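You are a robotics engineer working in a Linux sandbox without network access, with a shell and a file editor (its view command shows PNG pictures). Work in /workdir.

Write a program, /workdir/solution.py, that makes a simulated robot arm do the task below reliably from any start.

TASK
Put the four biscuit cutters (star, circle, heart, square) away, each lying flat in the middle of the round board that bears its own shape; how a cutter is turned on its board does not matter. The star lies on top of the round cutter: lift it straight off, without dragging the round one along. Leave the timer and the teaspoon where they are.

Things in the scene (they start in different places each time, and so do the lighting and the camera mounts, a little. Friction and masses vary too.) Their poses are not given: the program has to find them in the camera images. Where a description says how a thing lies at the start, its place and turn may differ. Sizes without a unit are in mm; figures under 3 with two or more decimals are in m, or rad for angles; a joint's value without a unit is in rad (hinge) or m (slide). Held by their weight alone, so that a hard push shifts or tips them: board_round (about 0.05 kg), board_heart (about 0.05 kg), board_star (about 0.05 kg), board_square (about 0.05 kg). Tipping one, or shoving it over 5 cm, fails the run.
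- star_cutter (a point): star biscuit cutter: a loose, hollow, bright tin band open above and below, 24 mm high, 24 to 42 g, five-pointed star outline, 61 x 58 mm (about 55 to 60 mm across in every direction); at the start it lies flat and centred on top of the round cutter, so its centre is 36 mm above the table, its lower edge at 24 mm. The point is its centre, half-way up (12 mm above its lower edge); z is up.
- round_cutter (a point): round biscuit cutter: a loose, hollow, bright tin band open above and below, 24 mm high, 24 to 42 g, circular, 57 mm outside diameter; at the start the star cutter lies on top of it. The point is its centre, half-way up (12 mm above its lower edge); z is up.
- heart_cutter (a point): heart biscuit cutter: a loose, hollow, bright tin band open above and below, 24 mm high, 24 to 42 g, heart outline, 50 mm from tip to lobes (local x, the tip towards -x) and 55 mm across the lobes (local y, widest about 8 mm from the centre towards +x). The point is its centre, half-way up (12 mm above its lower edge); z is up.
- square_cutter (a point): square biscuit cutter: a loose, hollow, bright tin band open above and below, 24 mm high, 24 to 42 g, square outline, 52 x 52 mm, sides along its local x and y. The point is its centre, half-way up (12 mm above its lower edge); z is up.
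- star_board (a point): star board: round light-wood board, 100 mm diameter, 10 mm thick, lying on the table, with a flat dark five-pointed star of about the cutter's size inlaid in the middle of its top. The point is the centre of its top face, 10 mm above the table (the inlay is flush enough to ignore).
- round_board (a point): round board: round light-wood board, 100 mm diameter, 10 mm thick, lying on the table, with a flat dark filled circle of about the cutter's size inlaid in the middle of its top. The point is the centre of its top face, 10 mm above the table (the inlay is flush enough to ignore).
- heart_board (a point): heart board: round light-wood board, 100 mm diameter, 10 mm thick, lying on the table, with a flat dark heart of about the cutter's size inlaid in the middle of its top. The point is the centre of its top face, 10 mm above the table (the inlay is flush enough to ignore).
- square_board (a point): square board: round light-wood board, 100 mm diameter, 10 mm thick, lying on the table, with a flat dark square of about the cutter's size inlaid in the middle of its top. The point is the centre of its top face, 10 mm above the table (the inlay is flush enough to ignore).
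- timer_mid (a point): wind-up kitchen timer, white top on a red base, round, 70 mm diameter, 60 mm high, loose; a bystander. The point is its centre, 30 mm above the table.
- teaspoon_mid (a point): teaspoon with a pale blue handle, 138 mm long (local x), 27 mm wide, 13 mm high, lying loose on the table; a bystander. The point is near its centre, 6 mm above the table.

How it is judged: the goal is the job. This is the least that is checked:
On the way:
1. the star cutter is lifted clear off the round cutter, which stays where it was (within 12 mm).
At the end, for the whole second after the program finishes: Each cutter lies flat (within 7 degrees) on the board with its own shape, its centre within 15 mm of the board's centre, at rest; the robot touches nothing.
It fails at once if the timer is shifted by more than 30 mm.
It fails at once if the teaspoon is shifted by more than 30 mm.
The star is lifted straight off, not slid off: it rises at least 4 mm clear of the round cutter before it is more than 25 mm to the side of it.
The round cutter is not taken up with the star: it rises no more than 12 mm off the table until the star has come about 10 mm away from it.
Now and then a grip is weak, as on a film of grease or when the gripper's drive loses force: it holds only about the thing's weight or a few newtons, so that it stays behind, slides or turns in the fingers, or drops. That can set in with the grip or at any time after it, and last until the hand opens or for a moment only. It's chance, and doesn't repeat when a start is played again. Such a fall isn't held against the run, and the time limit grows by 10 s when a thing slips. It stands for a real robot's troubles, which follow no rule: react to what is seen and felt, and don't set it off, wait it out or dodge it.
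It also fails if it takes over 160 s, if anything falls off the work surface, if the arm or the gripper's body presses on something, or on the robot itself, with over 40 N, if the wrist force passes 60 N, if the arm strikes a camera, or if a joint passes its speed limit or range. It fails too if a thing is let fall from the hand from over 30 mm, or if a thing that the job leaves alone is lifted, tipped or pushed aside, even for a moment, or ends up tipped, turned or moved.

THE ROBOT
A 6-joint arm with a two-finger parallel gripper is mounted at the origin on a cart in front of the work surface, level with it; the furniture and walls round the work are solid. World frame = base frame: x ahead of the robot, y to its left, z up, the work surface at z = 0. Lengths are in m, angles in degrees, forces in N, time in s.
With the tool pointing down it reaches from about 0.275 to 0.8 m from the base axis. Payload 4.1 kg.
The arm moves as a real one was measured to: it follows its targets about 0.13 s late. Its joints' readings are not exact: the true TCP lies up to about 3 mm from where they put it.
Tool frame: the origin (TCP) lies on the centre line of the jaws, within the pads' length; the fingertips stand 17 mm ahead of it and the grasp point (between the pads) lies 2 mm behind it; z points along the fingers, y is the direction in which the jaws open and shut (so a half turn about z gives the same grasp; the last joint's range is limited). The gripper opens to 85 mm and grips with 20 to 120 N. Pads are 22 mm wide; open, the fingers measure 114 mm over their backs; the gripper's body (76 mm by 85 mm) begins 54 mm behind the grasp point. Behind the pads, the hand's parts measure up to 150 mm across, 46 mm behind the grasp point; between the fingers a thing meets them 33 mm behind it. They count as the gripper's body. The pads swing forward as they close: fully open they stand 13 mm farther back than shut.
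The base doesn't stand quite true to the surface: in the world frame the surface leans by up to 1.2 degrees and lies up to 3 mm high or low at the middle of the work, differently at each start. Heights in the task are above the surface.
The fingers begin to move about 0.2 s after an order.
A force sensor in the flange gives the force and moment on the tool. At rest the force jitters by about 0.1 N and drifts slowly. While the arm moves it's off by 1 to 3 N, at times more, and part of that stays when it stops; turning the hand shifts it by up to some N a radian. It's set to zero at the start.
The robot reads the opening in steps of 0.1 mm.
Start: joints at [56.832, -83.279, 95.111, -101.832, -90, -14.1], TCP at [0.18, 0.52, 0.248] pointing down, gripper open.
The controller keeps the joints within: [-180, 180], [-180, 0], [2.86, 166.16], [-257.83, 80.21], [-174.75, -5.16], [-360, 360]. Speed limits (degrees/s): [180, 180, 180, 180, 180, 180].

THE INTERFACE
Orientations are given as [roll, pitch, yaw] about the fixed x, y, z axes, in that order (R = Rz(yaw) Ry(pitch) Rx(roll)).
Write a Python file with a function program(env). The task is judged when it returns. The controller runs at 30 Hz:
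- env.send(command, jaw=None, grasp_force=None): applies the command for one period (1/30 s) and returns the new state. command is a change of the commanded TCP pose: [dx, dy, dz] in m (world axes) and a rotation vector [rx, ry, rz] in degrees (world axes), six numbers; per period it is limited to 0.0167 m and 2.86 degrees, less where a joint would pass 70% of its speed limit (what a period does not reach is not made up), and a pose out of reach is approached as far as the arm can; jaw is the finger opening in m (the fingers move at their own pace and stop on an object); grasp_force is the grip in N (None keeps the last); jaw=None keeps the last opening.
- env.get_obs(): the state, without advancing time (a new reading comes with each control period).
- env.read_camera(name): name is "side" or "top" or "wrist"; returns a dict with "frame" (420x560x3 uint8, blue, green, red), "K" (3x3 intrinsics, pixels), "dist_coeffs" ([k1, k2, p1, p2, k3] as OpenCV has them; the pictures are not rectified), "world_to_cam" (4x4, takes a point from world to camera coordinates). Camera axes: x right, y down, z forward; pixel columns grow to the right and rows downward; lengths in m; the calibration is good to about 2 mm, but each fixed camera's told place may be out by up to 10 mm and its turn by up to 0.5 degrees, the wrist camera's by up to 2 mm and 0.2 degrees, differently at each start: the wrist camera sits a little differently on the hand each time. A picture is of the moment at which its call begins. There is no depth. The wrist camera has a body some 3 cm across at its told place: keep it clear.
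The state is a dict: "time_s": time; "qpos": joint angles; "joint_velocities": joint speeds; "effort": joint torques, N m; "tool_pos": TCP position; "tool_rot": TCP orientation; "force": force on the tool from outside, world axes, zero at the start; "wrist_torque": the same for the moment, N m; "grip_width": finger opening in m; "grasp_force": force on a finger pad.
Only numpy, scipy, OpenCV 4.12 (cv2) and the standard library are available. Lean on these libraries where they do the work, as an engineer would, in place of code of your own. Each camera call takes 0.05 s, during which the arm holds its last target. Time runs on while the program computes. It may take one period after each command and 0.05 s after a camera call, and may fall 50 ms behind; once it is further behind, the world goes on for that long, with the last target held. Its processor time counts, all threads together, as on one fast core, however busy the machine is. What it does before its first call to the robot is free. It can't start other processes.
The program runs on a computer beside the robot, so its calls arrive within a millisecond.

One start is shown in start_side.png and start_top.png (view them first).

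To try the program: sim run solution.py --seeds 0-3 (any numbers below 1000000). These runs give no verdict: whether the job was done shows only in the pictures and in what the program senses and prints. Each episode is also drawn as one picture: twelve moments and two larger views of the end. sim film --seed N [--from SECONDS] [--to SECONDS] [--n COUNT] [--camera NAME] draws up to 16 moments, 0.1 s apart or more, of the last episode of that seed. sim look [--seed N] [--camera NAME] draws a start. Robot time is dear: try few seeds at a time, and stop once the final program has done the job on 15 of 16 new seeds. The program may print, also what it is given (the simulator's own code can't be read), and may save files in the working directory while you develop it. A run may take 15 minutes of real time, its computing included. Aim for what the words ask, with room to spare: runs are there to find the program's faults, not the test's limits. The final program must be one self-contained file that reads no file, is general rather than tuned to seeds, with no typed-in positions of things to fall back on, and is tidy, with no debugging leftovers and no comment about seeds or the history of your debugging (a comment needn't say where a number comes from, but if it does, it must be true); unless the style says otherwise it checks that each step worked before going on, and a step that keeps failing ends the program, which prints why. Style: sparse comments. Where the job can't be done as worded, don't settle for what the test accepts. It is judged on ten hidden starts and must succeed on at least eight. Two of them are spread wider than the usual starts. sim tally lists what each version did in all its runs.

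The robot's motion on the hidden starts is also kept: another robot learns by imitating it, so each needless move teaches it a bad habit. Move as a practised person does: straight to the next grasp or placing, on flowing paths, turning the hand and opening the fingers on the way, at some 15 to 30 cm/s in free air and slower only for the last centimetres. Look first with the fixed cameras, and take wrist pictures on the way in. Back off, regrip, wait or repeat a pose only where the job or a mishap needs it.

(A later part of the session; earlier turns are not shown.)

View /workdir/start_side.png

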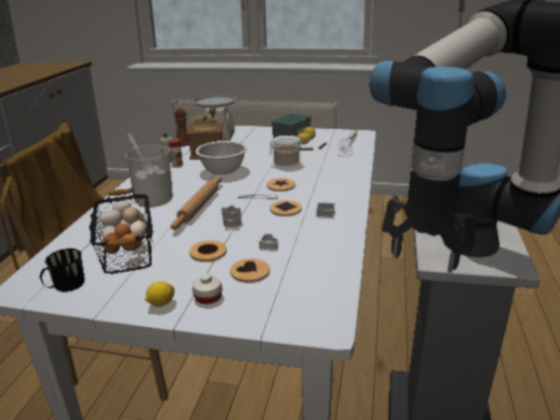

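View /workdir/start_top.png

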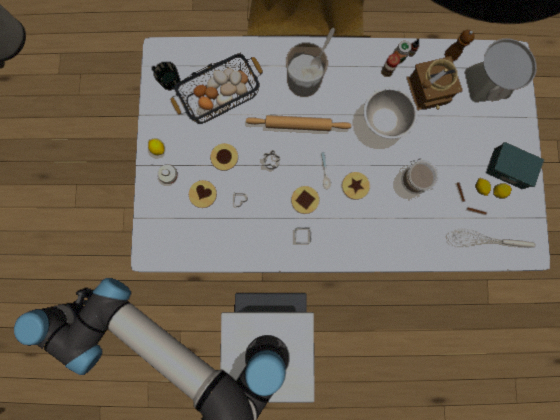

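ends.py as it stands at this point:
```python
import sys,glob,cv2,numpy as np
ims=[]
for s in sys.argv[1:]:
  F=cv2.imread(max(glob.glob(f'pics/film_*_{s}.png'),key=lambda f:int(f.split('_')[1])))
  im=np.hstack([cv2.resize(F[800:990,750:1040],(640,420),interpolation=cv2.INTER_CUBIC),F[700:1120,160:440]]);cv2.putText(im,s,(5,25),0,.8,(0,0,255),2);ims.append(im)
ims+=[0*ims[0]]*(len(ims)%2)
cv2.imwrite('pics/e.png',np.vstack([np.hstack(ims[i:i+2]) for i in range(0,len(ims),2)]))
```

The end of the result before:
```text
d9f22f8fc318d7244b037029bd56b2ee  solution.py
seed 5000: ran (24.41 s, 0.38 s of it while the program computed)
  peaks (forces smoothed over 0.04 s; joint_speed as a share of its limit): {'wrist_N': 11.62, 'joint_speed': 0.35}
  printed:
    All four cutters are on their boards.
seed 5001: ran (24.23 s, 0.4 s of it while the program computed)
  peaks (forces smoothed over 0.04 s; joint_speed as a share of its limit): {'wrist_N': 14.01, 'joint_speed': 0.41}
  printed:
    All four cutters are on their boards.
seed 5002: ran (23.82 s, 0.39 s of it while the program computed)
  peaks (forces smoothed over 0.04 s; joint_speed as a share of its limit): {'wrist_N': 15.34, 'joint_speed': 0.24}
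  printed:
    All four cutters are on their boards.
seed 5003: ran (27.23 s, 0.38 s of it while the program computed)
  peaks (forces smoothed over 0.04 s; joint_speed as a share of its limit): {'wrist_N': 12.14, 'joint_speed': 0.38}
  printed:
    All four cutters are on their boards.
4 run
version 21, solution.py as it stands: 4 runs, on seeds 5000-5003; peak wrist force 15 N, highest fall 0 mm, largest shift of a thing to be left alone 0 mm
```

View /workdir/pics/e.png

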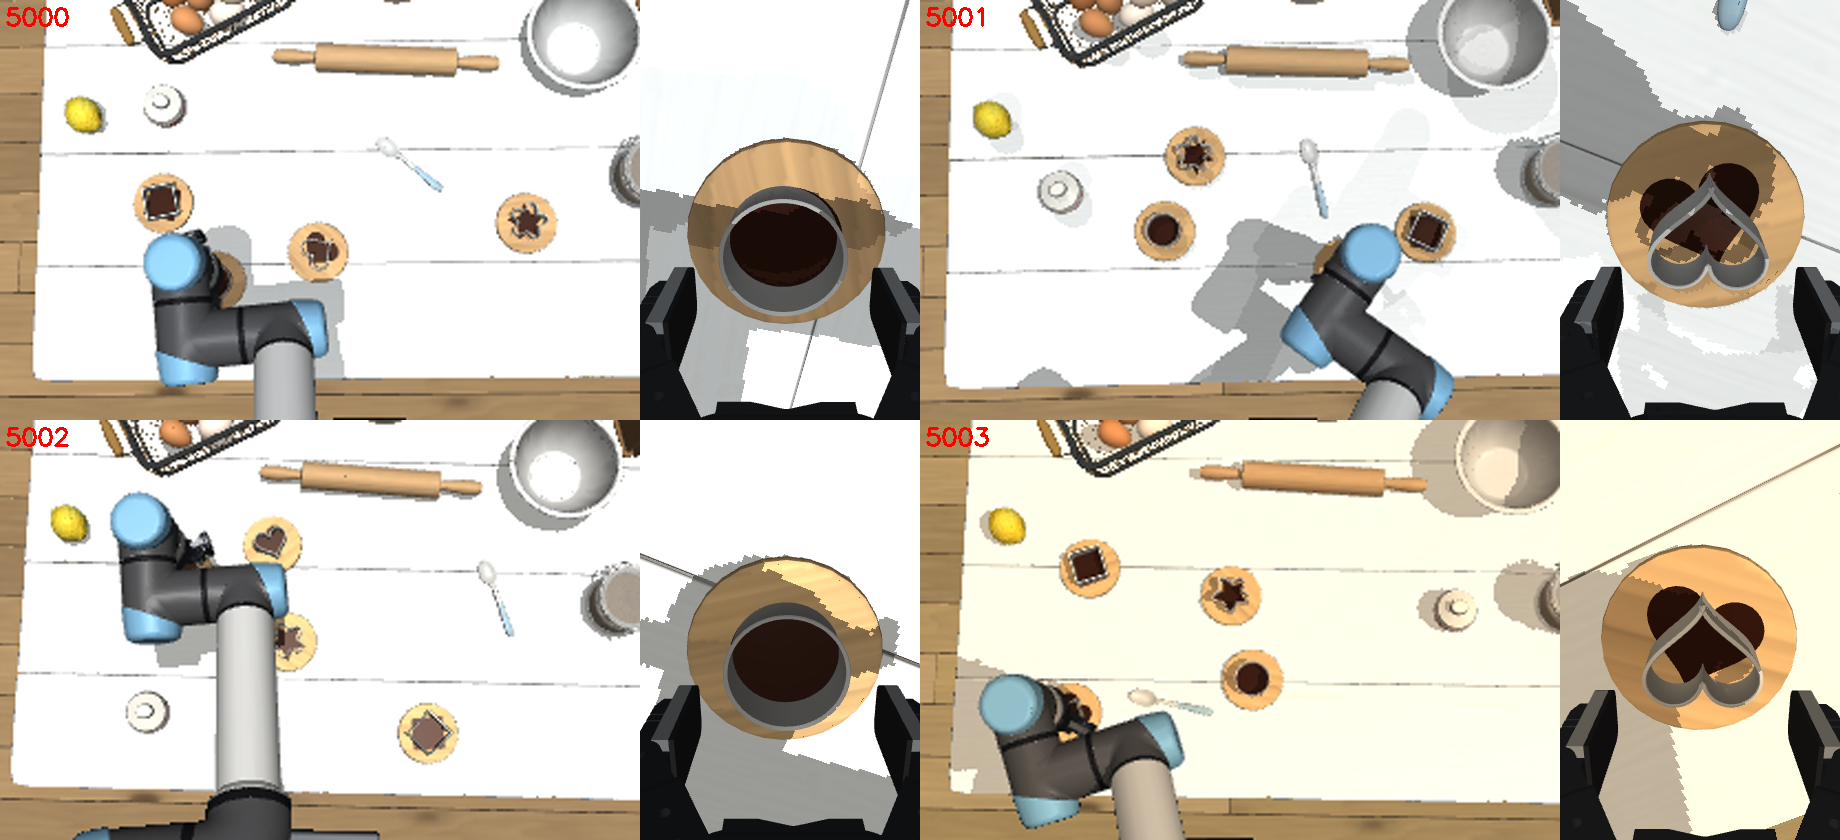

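```bash
cd /workdir && sim run solution.py --seeds 5004-5007 2>&1 | grep -v drawn; python3 ends.py 5004 5005 5006 5007; sim tally | tail -1
```

View /workdir/pics/e.png

```text
seed 5004: ran (26.4 s, 0.38 s of it while the program computed)
  peaks (forces smoothed over 0.04 s; joint_speed as a share of its limit): {'wrist_N': 16.45, 'joint_speed': 0.25}
  printed:
    All four cutters are on their boards.
seed 5005: ran (26.81 s, 0.39 s of it while the program computed)
  peaks (forces smoothed over 0.04 s; joint_speed as a share of its limit): {'wrist_N': 8.78, 'joint_speed': 0.29}
  printed:
    All four cutters are on their boards.
seed 5006: ran (23.37 s, 0.38 s of it while the program computed)
  peaks (forces smoothed over 0.04 s; joint_speed as a share of its limit): {'wrist_N': 10.47, 'joint_speed': 0.26}
  printed:
    All four cutters are on their boards.
seed 5007: ran (23.12 s, 0.39 s of it while the program computed)
  peaks (forces smoothed over 0.04 s; joint_speed as a share of its limit): {'wrist_N': 13.8, 'joint_speed': 0.5}
  printed:
    All four cutters are on their boards.
4 run
version 21, solution.py as it stands: 8 runs, on seeds 5000-5007; peak wrist force 16 N, highest fall 0 mm, largest shift of a thing to be left alone 0 mm
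```

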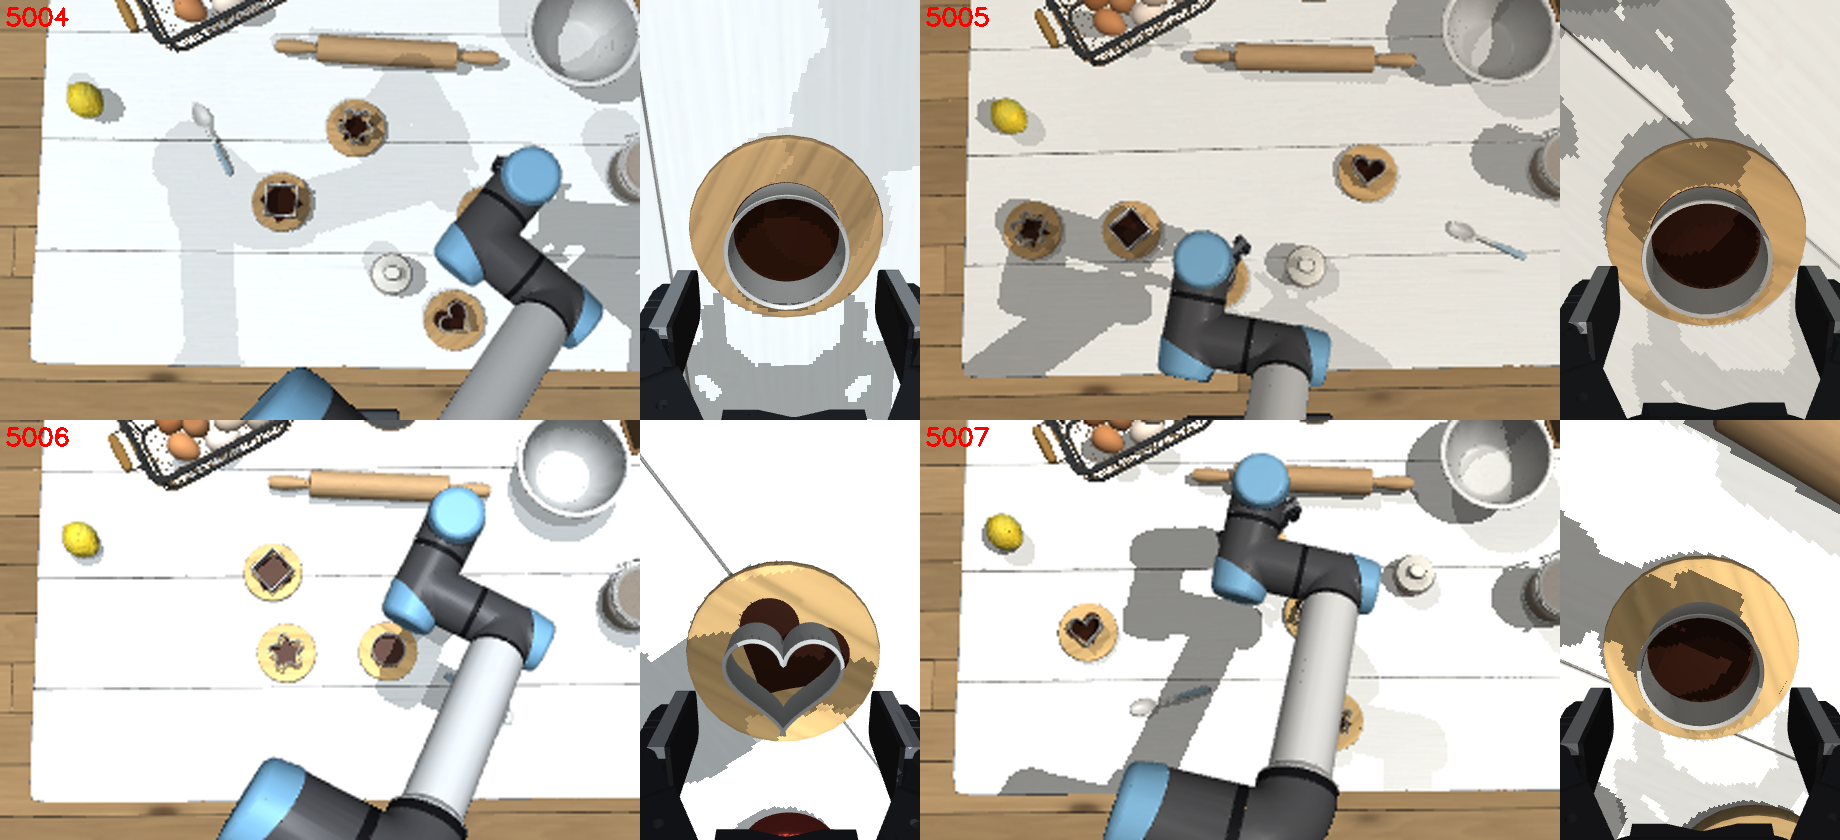

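```bash
cd /workdir && sim run solution.py --seeds 5008-5011 2>&1 | grep -v drawn; python3 ends.py 5008 5009 5010 5011; sim tally | tail -1
```

View /workdir/pics/e.png

```text
seed 5008: ran (24.61 s, 0.39 s of it while the program computed)
  peaks (forces smoothed over 0.04 s; joint_speed as a share of its limit): {'wrist_N': 12.44, 'joint_speed': 0.37}
  printed:
    All four cutters are on their boards.
seed 5009: ran (24.82 s, 0.41 s of it while the program computed)
  peaks (forces smoothed over 0.04 s; joint_speed as a share of its limit): {'wrist_N': 13.9, 'joint_speed': 0.51}
  printed:
    All four cutters are on their boards.
seed 5010: ran (23.16 s, 0.39 s of it while the program computed)
  peaks (forces smoothed over 0.04 s; joint_speed as a share of its limit): {'wrist_N': 11.82, 'joint_speed': 0.25}
  printed:
    All four cutters are on their boards.
seed 5011: ran (24.43 s, 0.4 s of it while the program computed)
  peaks (forces smoothed over 0.04 s; joint_speed as a share of its limit): {'wrist_N': 11.25, 'joint_speed': 0.43}
  printed:
    All four cutters are on their boards.
4 run
version 21, solution.py as it stands: 12 runs, on seeds 5000-5011; peak wrist force 16 N, highest fall 0 mm, largest shift of a thing to be left alone 0 mm
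```

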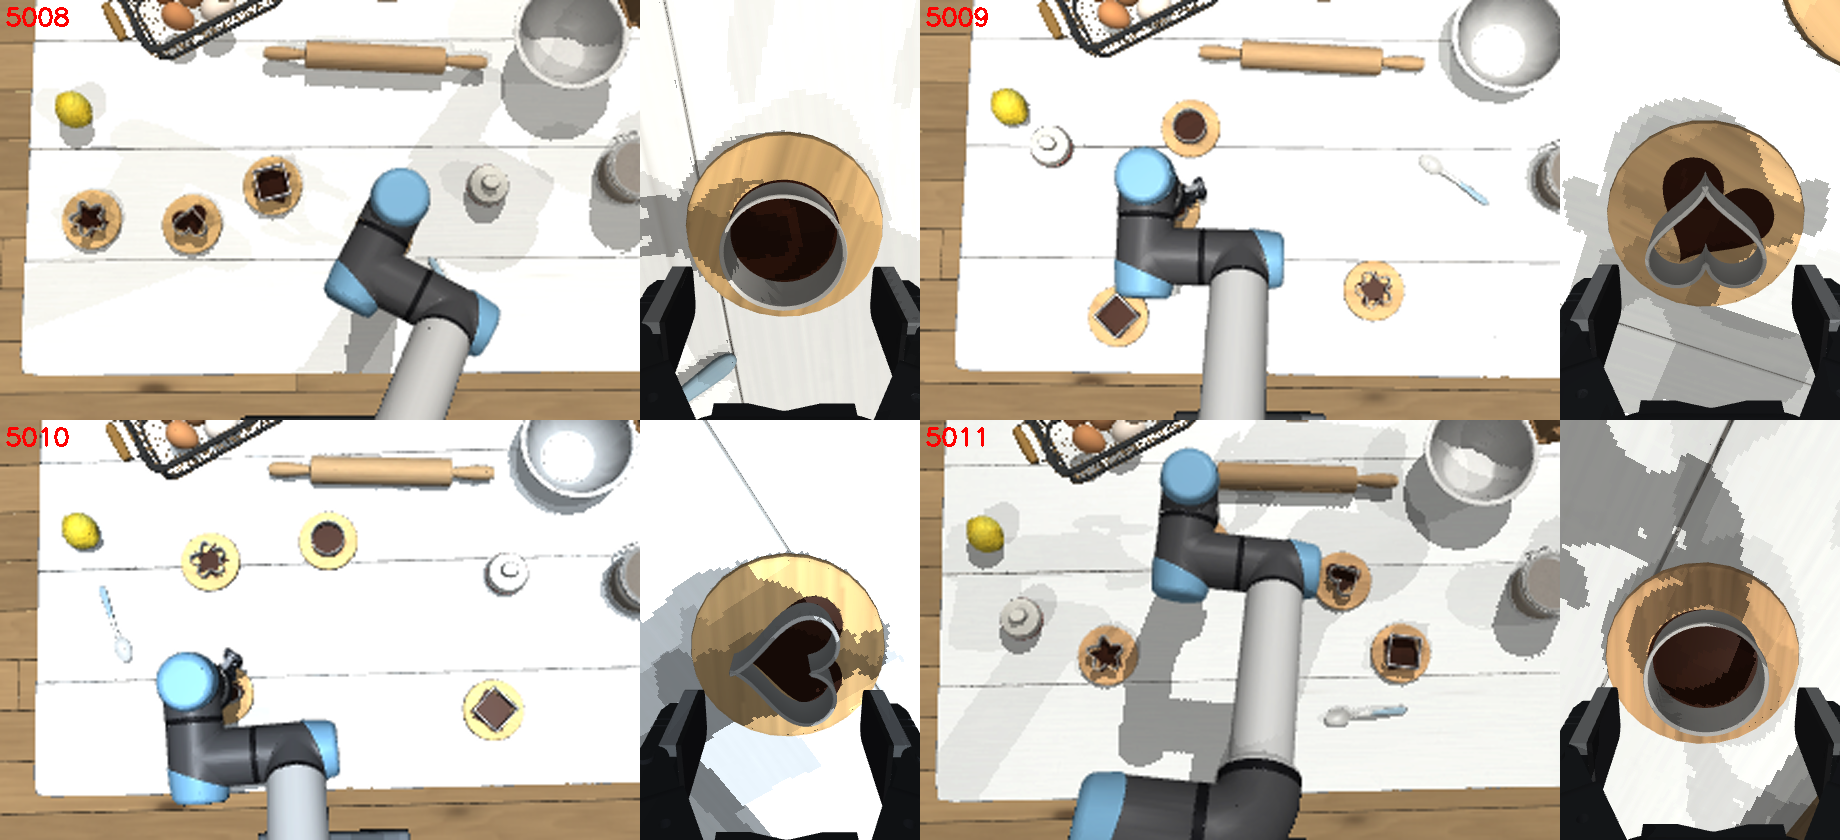

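```bash
cd /workdir && sim run solution.py --seeds 5012-5015 2>&1 | grep -v drawn; python3 ends.py 5012 5013 5014 5015; sim tally | tail -1; md5sum solution.py; cp $(sim film --seed 5007 --from 14 --to 21 --n 4 --camera top | awk '{print $2}') pics/m.png
```

View /workdir/pics/e.png

View /workdir/pics/m.png

```text
seed 5012: ran (23.32 s, 0.42 s of it while the program computed)
  peaks (forces smoothed over 0.04 s; joint_speed as a share of its limit): {'wrist_N': 9.83, 'joint_speed': 0.27}
  printed:
    All four cutters are on their boards.
seed 5013: ran (23.26 s, 0.41 s of it while the program computed)
  peaks (forces smoothed over 0.04 s; joint_speed as a share of its limit): {'wrist_N': 13.66, 'joint_speed': 0.33}
  printed:
    All four cutters are on their boards.
seed 5014: ran (24.31 s, 0.41 s of it while the program computed)
  peaks (forces smoothed over 0.04 s; joint_speed as a share of its limit): {'wrist_N': 21.09, 'joint_speed': 0.28}
  printed:
    All four cutters are on their boards.
seed 5015: ran (28.24 s, 0.41 s of it while the program computed)
  peaks (forces smoothed over 0.04 s; joint_speed as a share of its limit): {'wrist_N': 12.94, 'joint_speed': 0.23}
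  printed:
    round cutter: it slipped from the fingers
    All four cutters are on their boards.
4 run
version 21, solution.py as it stands: 16 runs, on seeds 5000-5015; peak wrist force 21 N, highest fall 0 mm, largest shift of a thing to be left alone 0 mm
d9f22f8fc318d7244b037029bd56b2ee  solution.py
```

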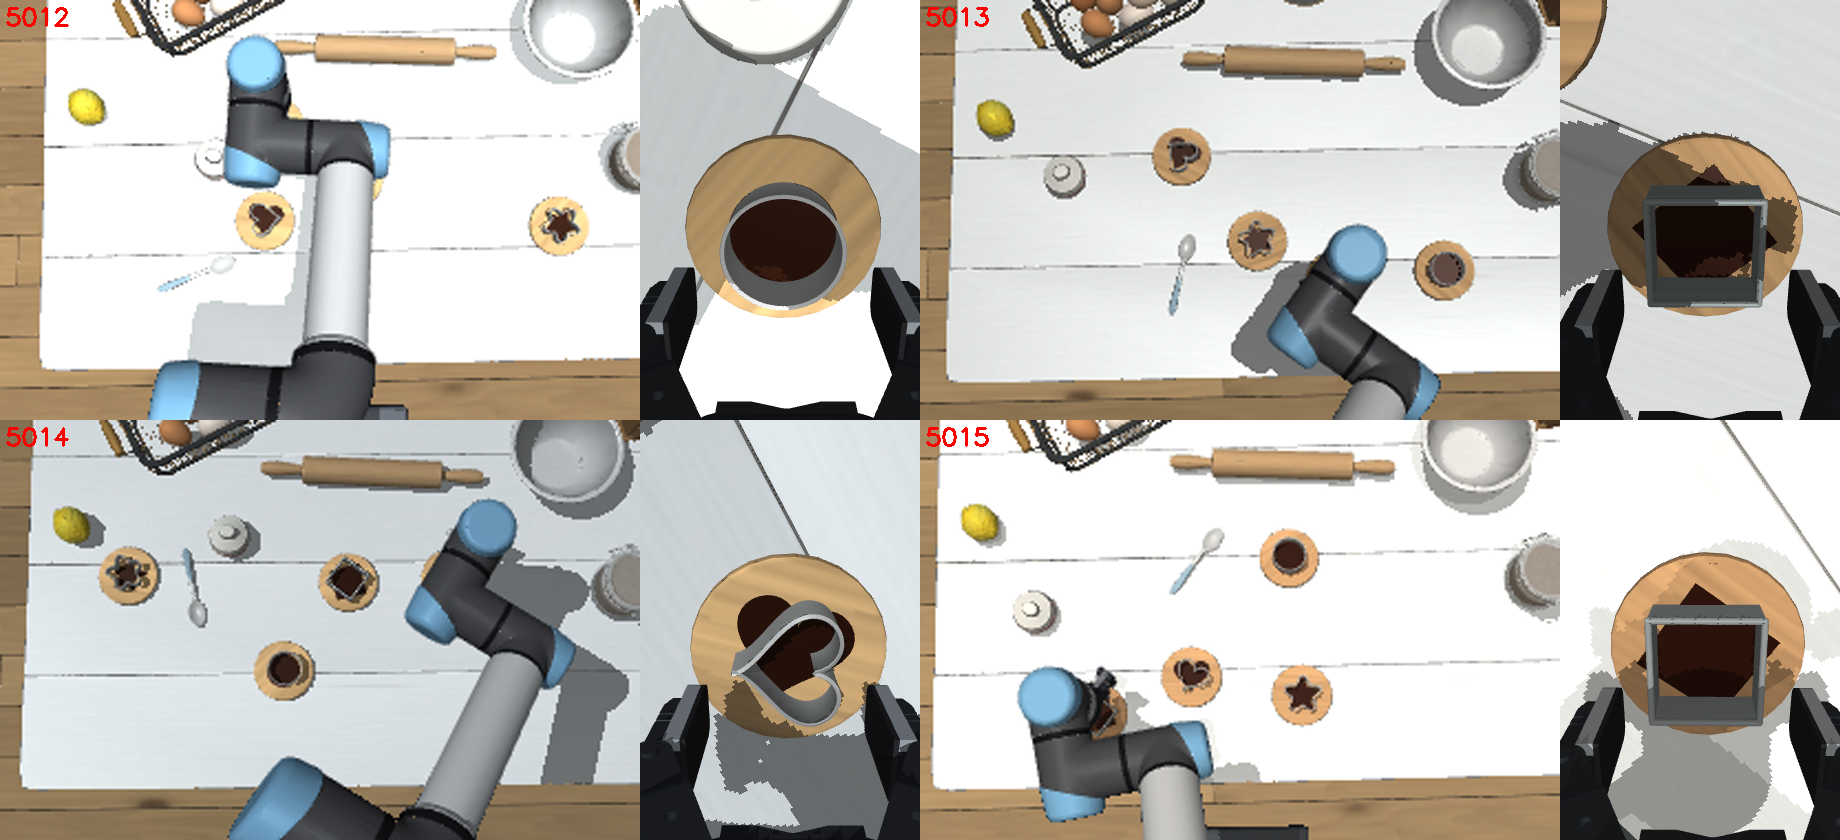

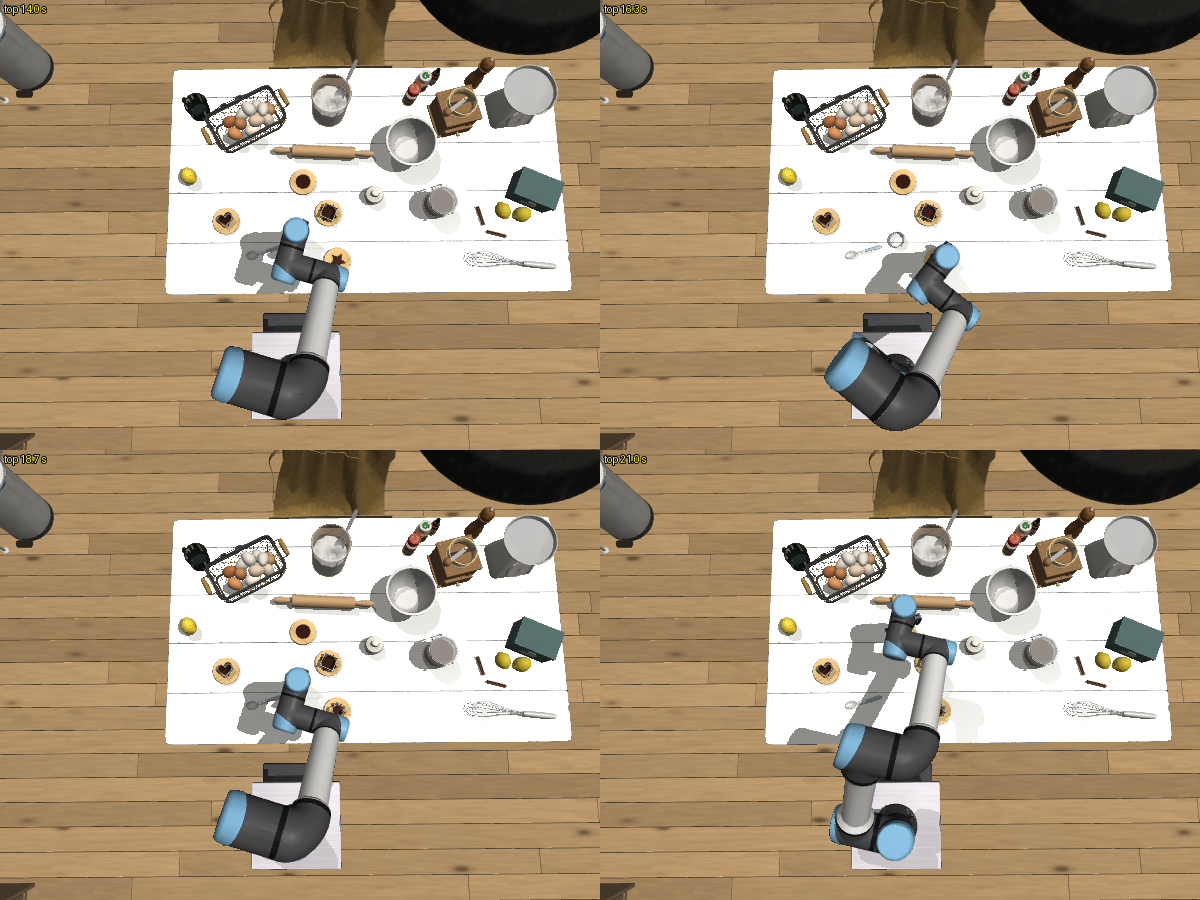

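```bash
cd /workdir && a=$(sim film --seed 5012 --from 12 --to 21 --n 4 --camera top | awk '{print $2}'); b=$(sim film --seed 5015 --from 9 --to 24 --n 16 --camera wrist | awk '{print $2}'); python3 -c "
import cv2,numpy as np
cv2.imwrite('pics/m.png',np.hstack([cv2.imread('$a'),cv2.imread('$b')]))"; grep -ciE 'DBG|seed|open\(' solution.py; wc -l solution.py
```

View /workdir/pics/m.png

```text
0
1241 solution.py
```

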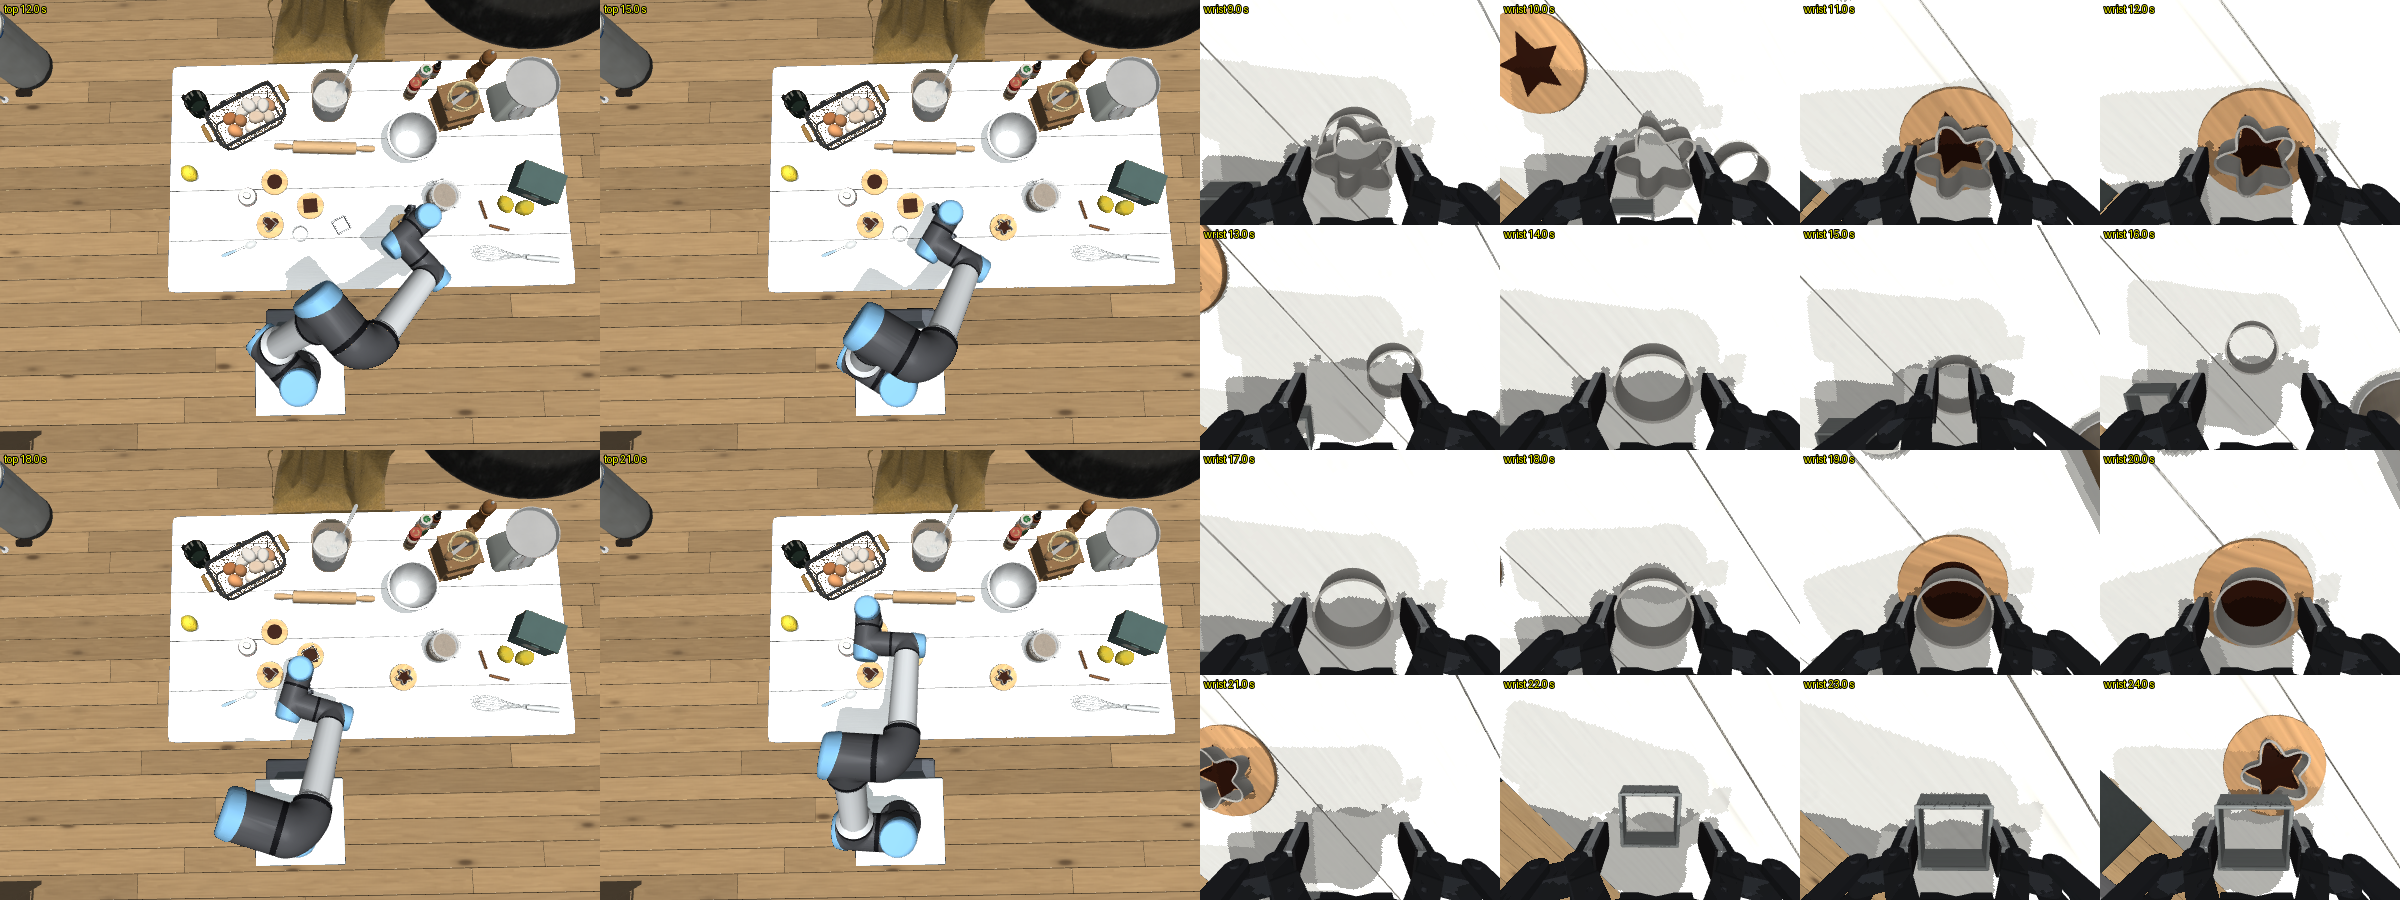

